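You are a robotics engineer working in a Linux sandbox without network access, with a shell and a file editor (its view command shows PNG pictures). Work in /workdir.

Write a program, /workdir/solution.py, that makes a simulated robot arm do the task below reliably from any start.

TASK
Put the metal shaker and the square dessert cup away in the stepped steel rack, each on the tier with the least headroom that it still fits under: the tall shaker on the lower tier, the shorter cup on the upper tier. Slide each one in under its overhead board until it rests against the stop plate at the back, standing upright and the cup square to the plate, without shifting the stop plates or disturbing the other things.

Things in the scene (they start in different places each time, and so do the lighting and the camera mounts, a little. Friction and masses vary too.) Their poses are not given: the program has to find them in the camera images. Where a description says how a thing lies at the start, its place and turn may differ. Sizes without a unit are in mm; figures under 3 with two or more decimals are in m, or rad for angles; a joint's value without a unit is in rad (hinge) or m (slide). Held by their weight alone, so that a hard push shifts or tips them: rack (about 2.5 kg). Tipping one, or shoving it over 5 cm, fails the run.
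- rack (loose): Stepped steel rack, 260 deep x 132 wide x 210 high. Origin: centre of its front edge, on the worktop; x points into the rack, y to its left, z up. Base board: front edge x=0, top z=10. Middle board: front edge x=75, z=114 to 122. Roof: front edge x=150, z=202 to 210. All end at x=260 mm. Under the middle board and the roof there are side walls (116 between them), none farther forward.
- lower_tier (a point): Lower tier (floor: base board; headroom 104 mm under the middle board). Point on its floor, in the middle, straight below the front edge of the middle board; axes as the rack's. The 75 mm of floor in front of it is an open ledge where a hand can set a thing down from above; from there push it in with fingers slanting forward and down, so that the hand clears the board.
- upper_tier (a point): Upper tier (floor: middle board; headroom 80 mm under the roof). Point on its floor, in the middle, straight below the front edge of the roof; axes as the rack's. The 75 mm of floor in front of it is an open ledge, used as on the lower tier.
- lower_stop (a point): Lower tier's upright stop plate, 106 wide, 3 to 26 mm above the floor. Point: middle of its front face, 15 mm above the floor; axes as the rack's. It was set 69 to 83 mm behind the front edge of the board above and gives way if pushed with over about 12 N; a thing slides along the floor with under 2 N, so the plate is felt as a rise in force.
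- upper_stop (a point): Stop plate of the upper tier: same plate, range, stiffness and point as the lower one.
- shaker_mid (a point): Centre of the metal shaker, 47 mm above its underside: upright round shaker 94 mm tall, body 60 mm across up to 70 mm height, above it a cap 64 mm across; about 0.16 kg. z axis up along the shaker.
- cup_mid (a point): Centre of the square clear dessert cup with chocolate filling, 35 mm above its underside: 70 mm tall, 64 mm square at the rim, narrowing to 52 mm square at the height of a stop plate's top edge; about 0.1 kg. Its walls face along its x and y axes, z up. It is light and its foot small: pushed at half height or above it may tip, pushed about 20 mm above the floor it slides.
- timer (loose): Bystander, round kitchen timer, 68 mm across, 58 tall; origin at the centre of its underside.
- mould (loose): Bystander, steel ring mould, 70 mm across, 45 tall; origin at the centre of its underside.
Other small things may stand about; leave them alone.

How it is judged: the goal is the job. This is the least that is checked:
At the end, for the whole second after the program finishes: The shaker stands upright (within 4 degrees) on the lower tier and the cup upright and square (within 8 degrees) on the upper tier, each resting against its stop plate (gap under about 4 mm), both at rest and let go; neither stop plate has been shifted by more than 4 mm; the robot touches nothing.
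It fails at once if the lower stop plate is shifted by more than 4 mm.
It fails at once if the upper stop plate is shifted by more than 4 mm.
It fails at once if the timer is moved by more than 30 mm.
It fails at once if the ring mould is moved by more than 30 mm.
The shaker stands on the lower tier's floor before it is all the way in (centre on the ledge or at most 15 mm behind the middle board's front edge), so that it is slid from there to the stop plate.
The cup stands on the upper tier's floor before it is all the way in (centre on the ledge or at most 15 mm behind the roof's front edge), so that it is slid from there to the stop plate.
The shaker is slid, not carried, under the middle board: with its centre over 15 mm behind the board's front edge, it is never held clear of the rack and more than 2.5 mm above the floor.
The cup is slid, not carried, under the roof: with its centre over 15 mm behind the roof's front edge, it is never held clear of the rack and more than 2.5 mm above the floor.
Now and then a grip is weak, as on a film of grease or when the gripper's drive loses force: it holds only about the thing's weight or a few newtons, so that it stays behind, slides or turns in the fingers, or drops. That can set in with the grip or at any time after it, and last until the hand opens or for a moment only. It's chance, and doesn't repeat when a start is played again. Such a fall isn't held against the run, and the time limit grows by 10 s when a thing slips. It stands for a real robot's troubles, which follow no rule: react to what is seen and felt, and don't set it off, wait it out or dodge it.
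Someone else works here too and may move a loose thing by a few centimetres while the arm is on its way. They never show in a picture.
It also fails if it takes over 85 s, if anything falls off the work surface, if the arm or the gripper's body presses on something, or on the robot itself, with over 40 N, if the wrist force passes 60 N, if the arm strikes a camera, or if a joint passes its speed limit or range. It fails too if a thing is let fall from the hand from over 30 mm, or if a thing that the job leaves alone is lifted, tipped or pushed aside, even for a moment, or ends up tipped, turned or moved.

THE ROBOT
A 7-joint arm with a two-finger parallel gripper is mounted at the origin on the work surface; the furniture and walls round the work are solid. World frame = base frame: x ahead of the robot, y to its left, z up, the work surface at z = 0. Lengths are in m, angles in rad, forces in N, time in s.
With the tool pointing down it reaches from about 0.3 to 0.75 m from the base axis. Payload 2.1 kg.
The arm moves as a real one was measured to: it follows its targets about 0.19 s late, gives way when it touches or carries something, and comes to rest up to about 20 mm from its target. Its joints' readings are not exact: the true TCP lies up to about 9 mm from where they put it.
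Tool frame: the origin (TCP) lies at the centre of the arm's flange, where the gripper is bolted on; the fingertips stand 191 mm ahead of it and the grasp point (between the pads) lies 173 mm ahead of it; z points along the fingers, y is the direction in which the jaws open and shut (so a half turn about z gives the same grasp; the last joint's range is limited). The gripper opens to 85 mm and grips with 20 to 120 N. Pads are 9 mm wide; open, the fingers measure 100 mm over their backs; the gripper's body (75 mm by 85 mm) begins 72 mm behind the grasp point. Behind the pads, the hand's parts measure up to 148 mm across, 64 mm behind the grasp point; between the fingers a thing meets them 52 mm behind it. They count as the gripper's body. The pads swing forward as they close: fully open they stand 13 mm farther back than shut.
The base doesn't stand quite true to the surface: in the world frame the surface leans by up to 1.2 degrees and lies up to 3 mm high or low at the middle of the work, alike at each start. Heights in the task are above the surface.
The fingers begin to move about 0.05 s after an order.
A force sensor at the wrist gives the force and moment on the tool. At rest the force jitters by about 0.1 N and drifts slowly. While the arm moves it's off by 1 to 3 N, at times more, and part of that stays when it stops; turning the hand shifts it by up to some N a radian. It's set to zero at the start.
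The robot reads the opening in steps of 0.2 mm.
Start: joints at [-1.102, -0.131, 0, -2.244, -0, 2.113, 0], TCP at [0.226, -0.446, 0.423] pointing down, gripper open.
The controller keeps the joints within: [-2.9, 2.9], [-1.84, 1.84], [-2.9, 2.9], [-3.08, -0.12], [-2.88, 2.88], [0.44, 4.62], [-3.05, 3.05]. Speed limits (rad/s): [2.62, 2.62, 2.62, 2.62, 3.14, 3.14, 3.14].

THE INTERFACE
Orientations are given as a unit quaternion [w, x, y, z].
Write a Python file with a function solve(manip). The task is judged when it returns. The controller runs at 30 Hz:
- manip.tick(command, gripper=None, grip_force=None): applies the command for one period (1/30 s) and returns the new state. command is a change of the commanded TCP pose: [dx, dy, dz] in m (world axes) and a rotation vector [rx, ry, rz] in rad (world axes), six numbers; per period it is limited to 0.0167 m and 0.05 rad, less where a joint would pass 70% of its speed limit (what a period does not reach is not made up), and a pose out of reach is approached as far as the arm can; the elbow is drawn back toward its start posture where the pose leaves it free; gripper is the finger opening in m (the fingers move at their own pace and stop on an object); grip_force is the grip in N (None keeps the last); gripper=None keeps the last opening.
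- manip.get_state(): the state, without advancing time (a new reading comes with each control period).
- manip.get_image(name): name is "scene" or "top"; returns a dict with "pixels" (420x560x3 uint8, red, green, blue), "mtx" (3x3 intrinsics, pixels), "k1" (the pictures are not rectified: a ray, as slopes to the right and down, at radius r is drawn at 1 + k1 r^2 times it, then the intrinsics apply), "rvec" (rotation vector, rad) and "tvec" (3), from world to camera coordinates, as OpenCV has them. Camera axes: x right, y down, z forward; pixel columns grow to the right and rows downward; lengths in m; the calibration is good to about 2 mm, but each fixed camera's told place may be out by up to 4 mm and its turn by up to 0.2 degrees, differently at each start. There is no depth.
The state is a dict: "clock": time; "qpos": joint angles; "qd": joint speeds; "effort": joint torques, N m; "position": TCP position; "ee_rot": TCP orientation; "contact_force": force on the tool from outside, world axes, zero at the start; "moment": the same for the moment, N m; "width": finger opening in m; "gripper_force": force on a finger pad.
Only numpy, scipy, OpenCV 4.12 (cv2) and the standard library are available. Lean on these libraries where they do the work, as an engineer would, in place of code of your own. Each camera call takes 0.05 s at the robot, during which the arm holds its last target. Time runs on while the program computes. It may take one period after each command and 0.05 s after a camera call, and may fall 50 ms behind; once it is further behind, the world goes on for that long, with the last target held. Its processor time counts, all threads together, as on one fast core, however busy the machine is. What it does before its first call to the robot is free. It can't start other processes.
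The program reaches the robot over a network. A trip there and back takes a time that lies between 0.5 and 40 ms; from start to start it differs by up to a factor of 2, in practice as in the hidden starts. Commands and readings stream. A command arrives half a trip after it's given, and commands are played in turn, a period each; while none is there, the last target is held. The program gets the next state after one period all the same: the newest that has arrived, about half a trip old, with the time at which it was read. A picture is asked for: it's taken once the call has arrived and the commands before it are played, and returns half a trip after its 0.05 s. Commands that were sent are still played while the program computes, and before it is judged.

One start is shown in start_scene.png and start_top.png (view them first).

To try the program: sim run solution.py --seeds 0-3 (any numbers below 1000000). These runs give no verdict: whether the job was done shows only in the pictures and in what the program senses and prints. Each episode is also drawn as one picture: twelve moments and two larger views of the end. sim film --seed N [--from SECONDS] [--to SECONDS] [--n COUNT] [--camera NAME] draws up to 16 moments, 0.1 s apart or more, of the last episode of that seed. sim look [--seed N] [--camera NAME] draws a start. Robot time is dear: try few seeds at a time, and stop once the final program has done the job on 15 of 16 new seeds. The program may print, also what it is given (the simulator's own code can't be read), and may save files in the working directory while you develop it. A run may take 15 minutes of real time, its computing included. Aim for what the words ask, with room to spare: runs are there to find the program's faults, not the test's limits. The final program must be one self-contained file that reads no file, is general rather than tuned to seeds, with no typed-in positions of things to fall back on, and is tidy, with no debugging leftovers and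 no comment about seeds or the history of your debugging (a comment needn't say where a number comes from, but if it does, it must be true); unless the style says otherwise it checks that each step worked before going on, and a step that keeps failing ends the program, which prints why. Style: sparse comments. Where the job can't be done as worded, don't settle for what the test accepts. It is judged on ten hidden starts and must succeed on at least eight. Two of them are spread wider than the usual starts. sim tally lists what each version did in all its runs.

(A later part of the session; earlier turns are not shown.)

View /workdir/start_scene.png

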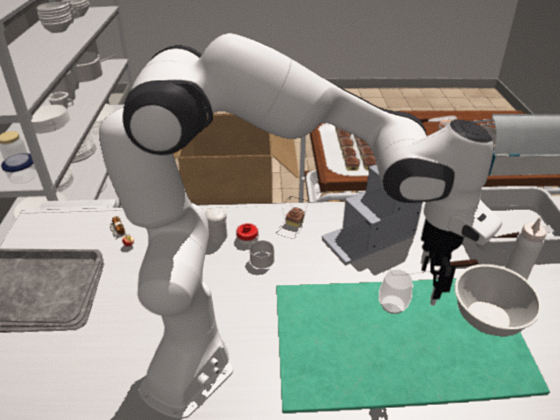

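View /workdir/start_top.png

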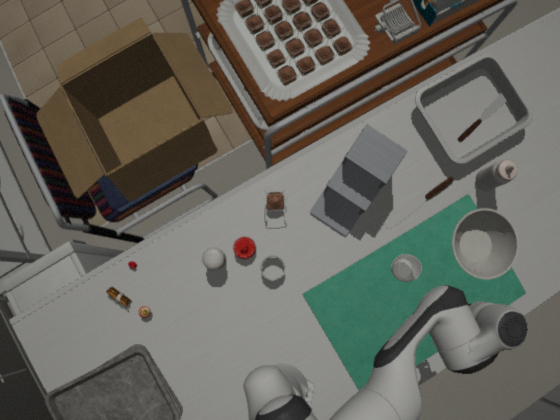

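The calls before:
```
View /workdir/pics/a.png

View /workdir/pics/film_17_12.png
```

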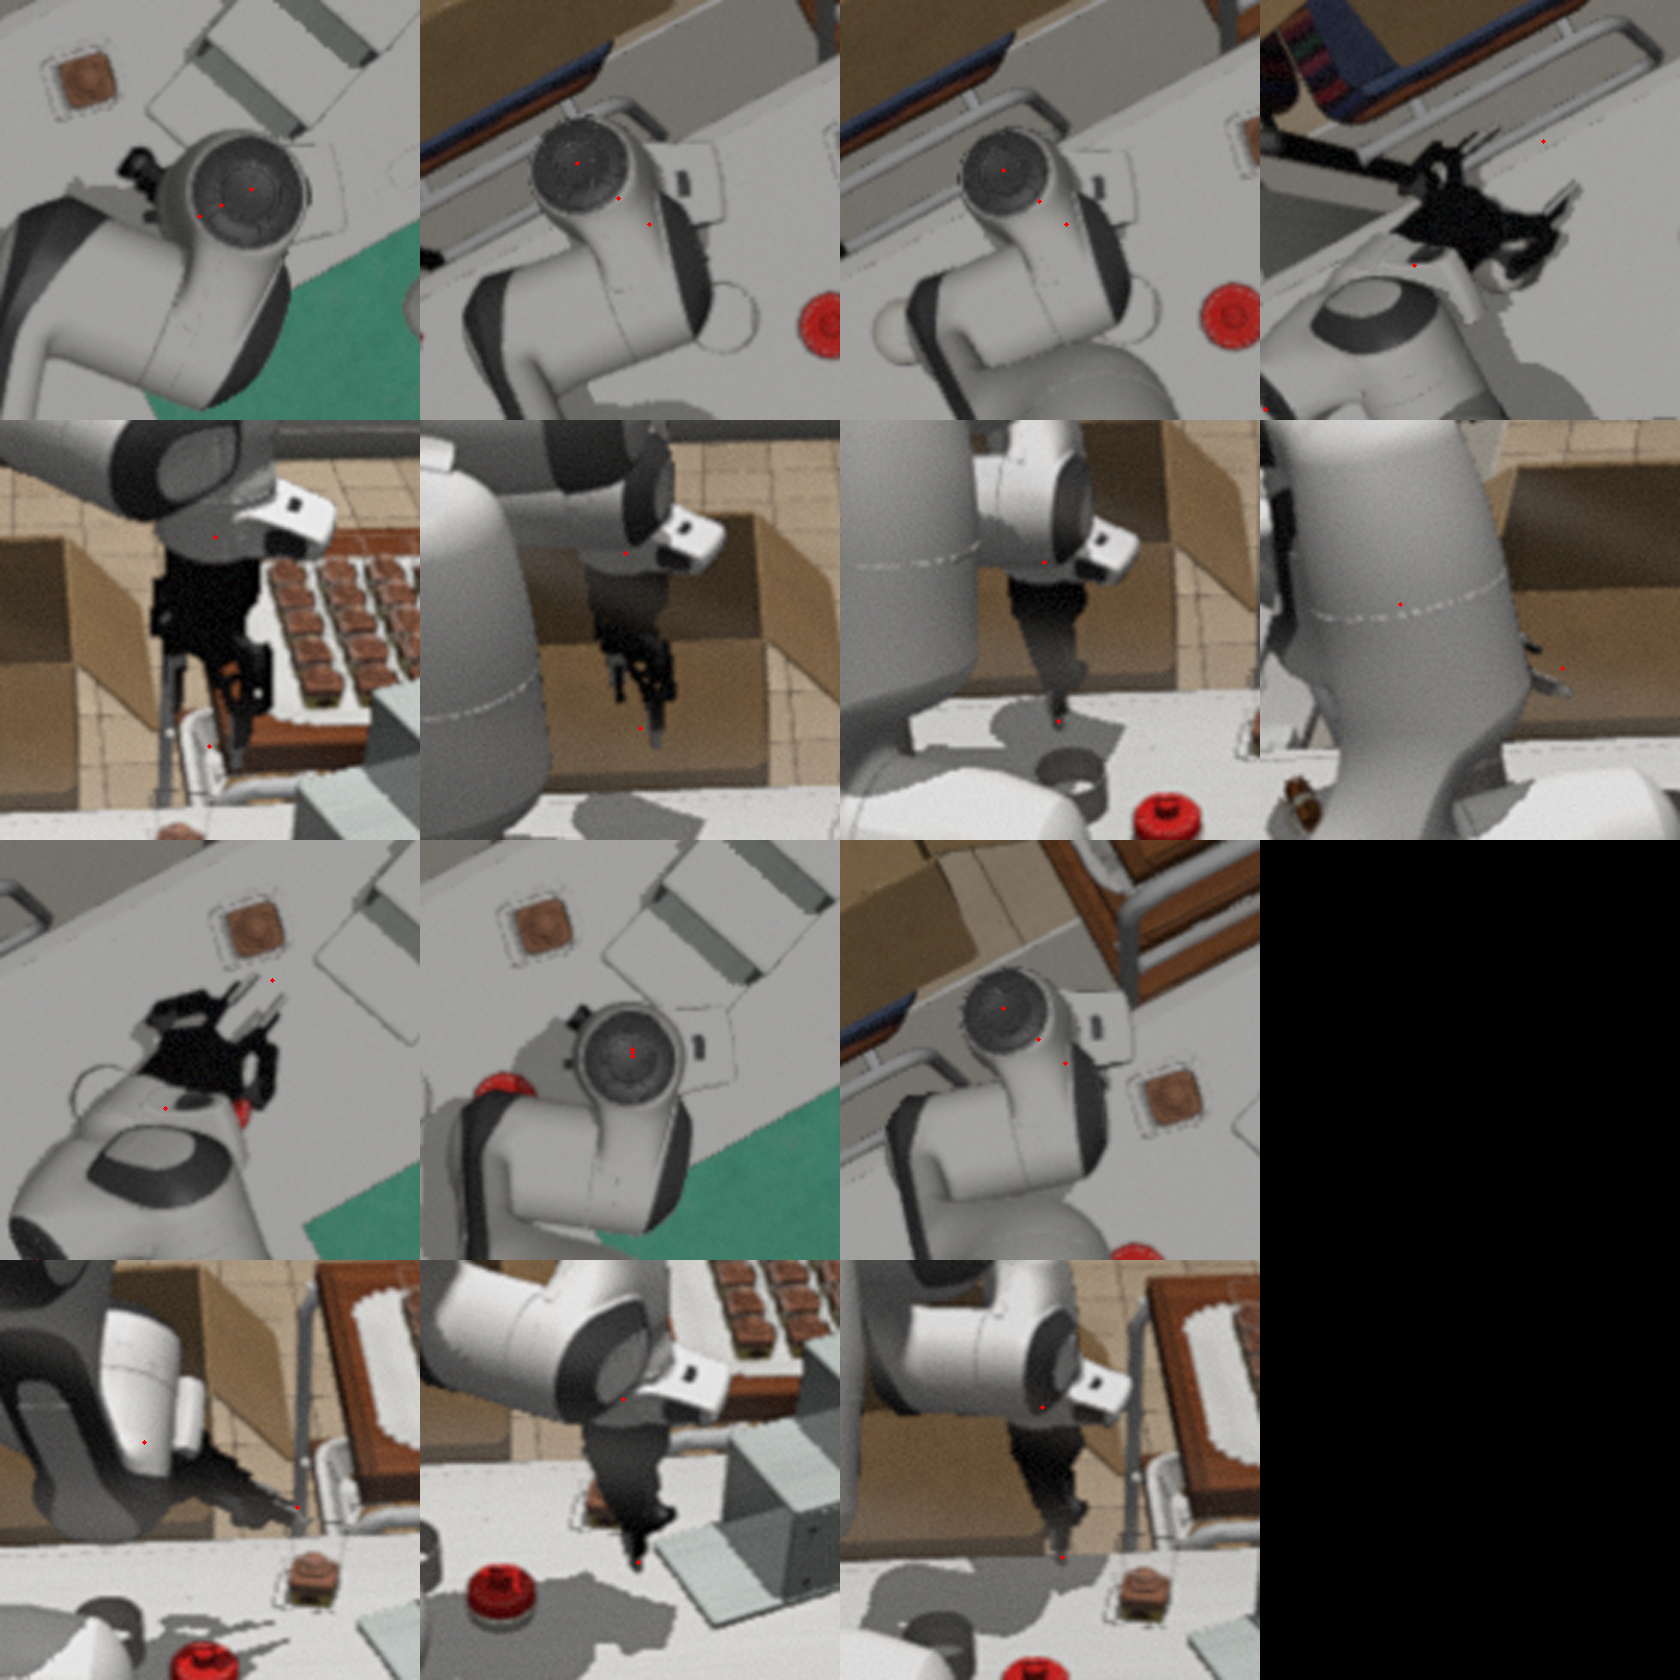

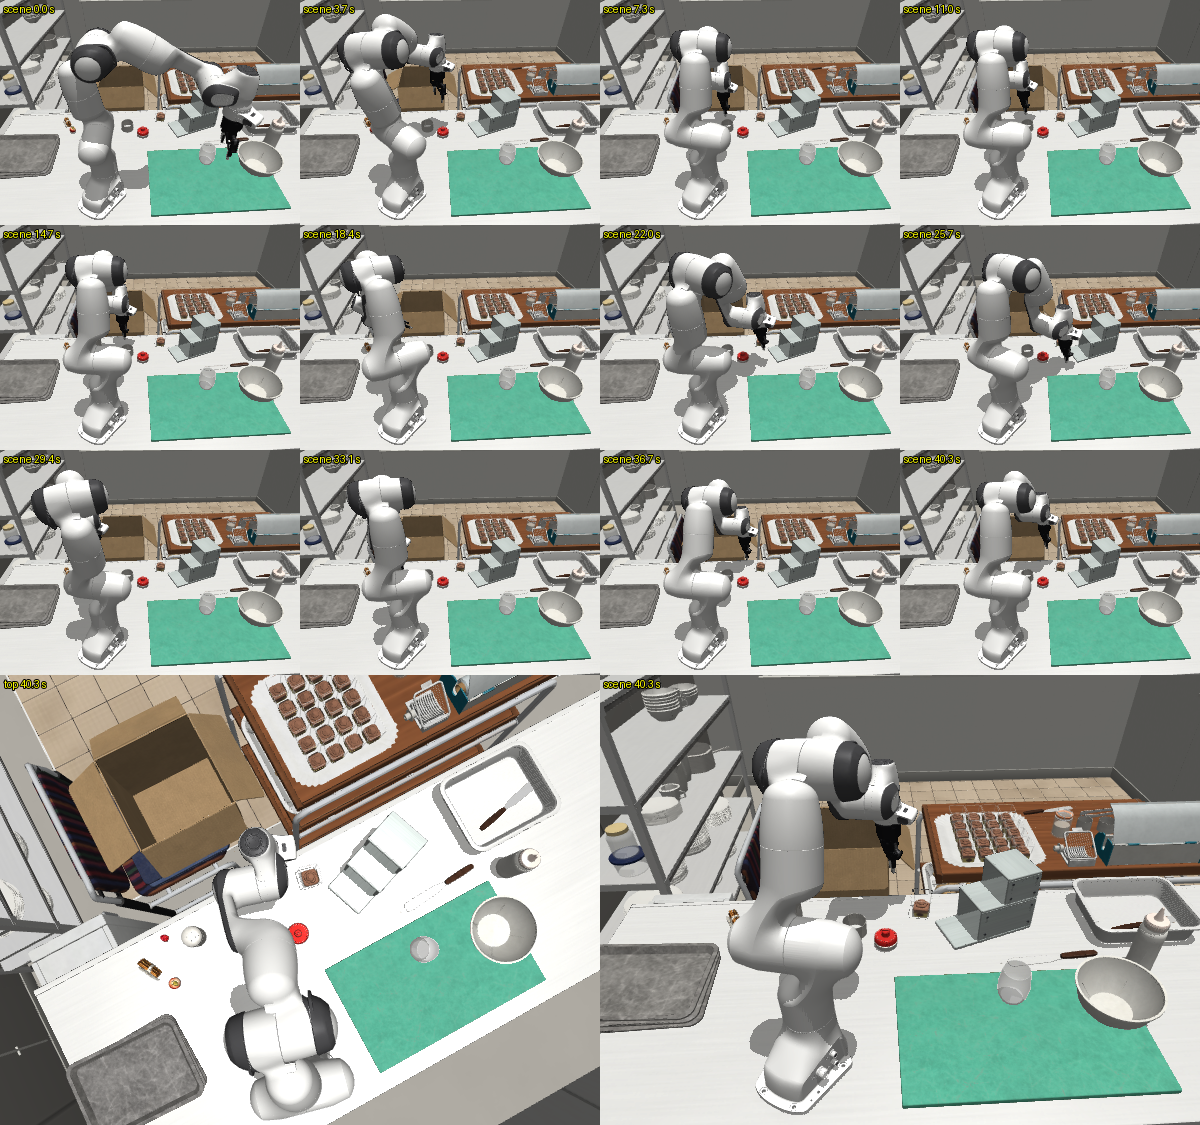

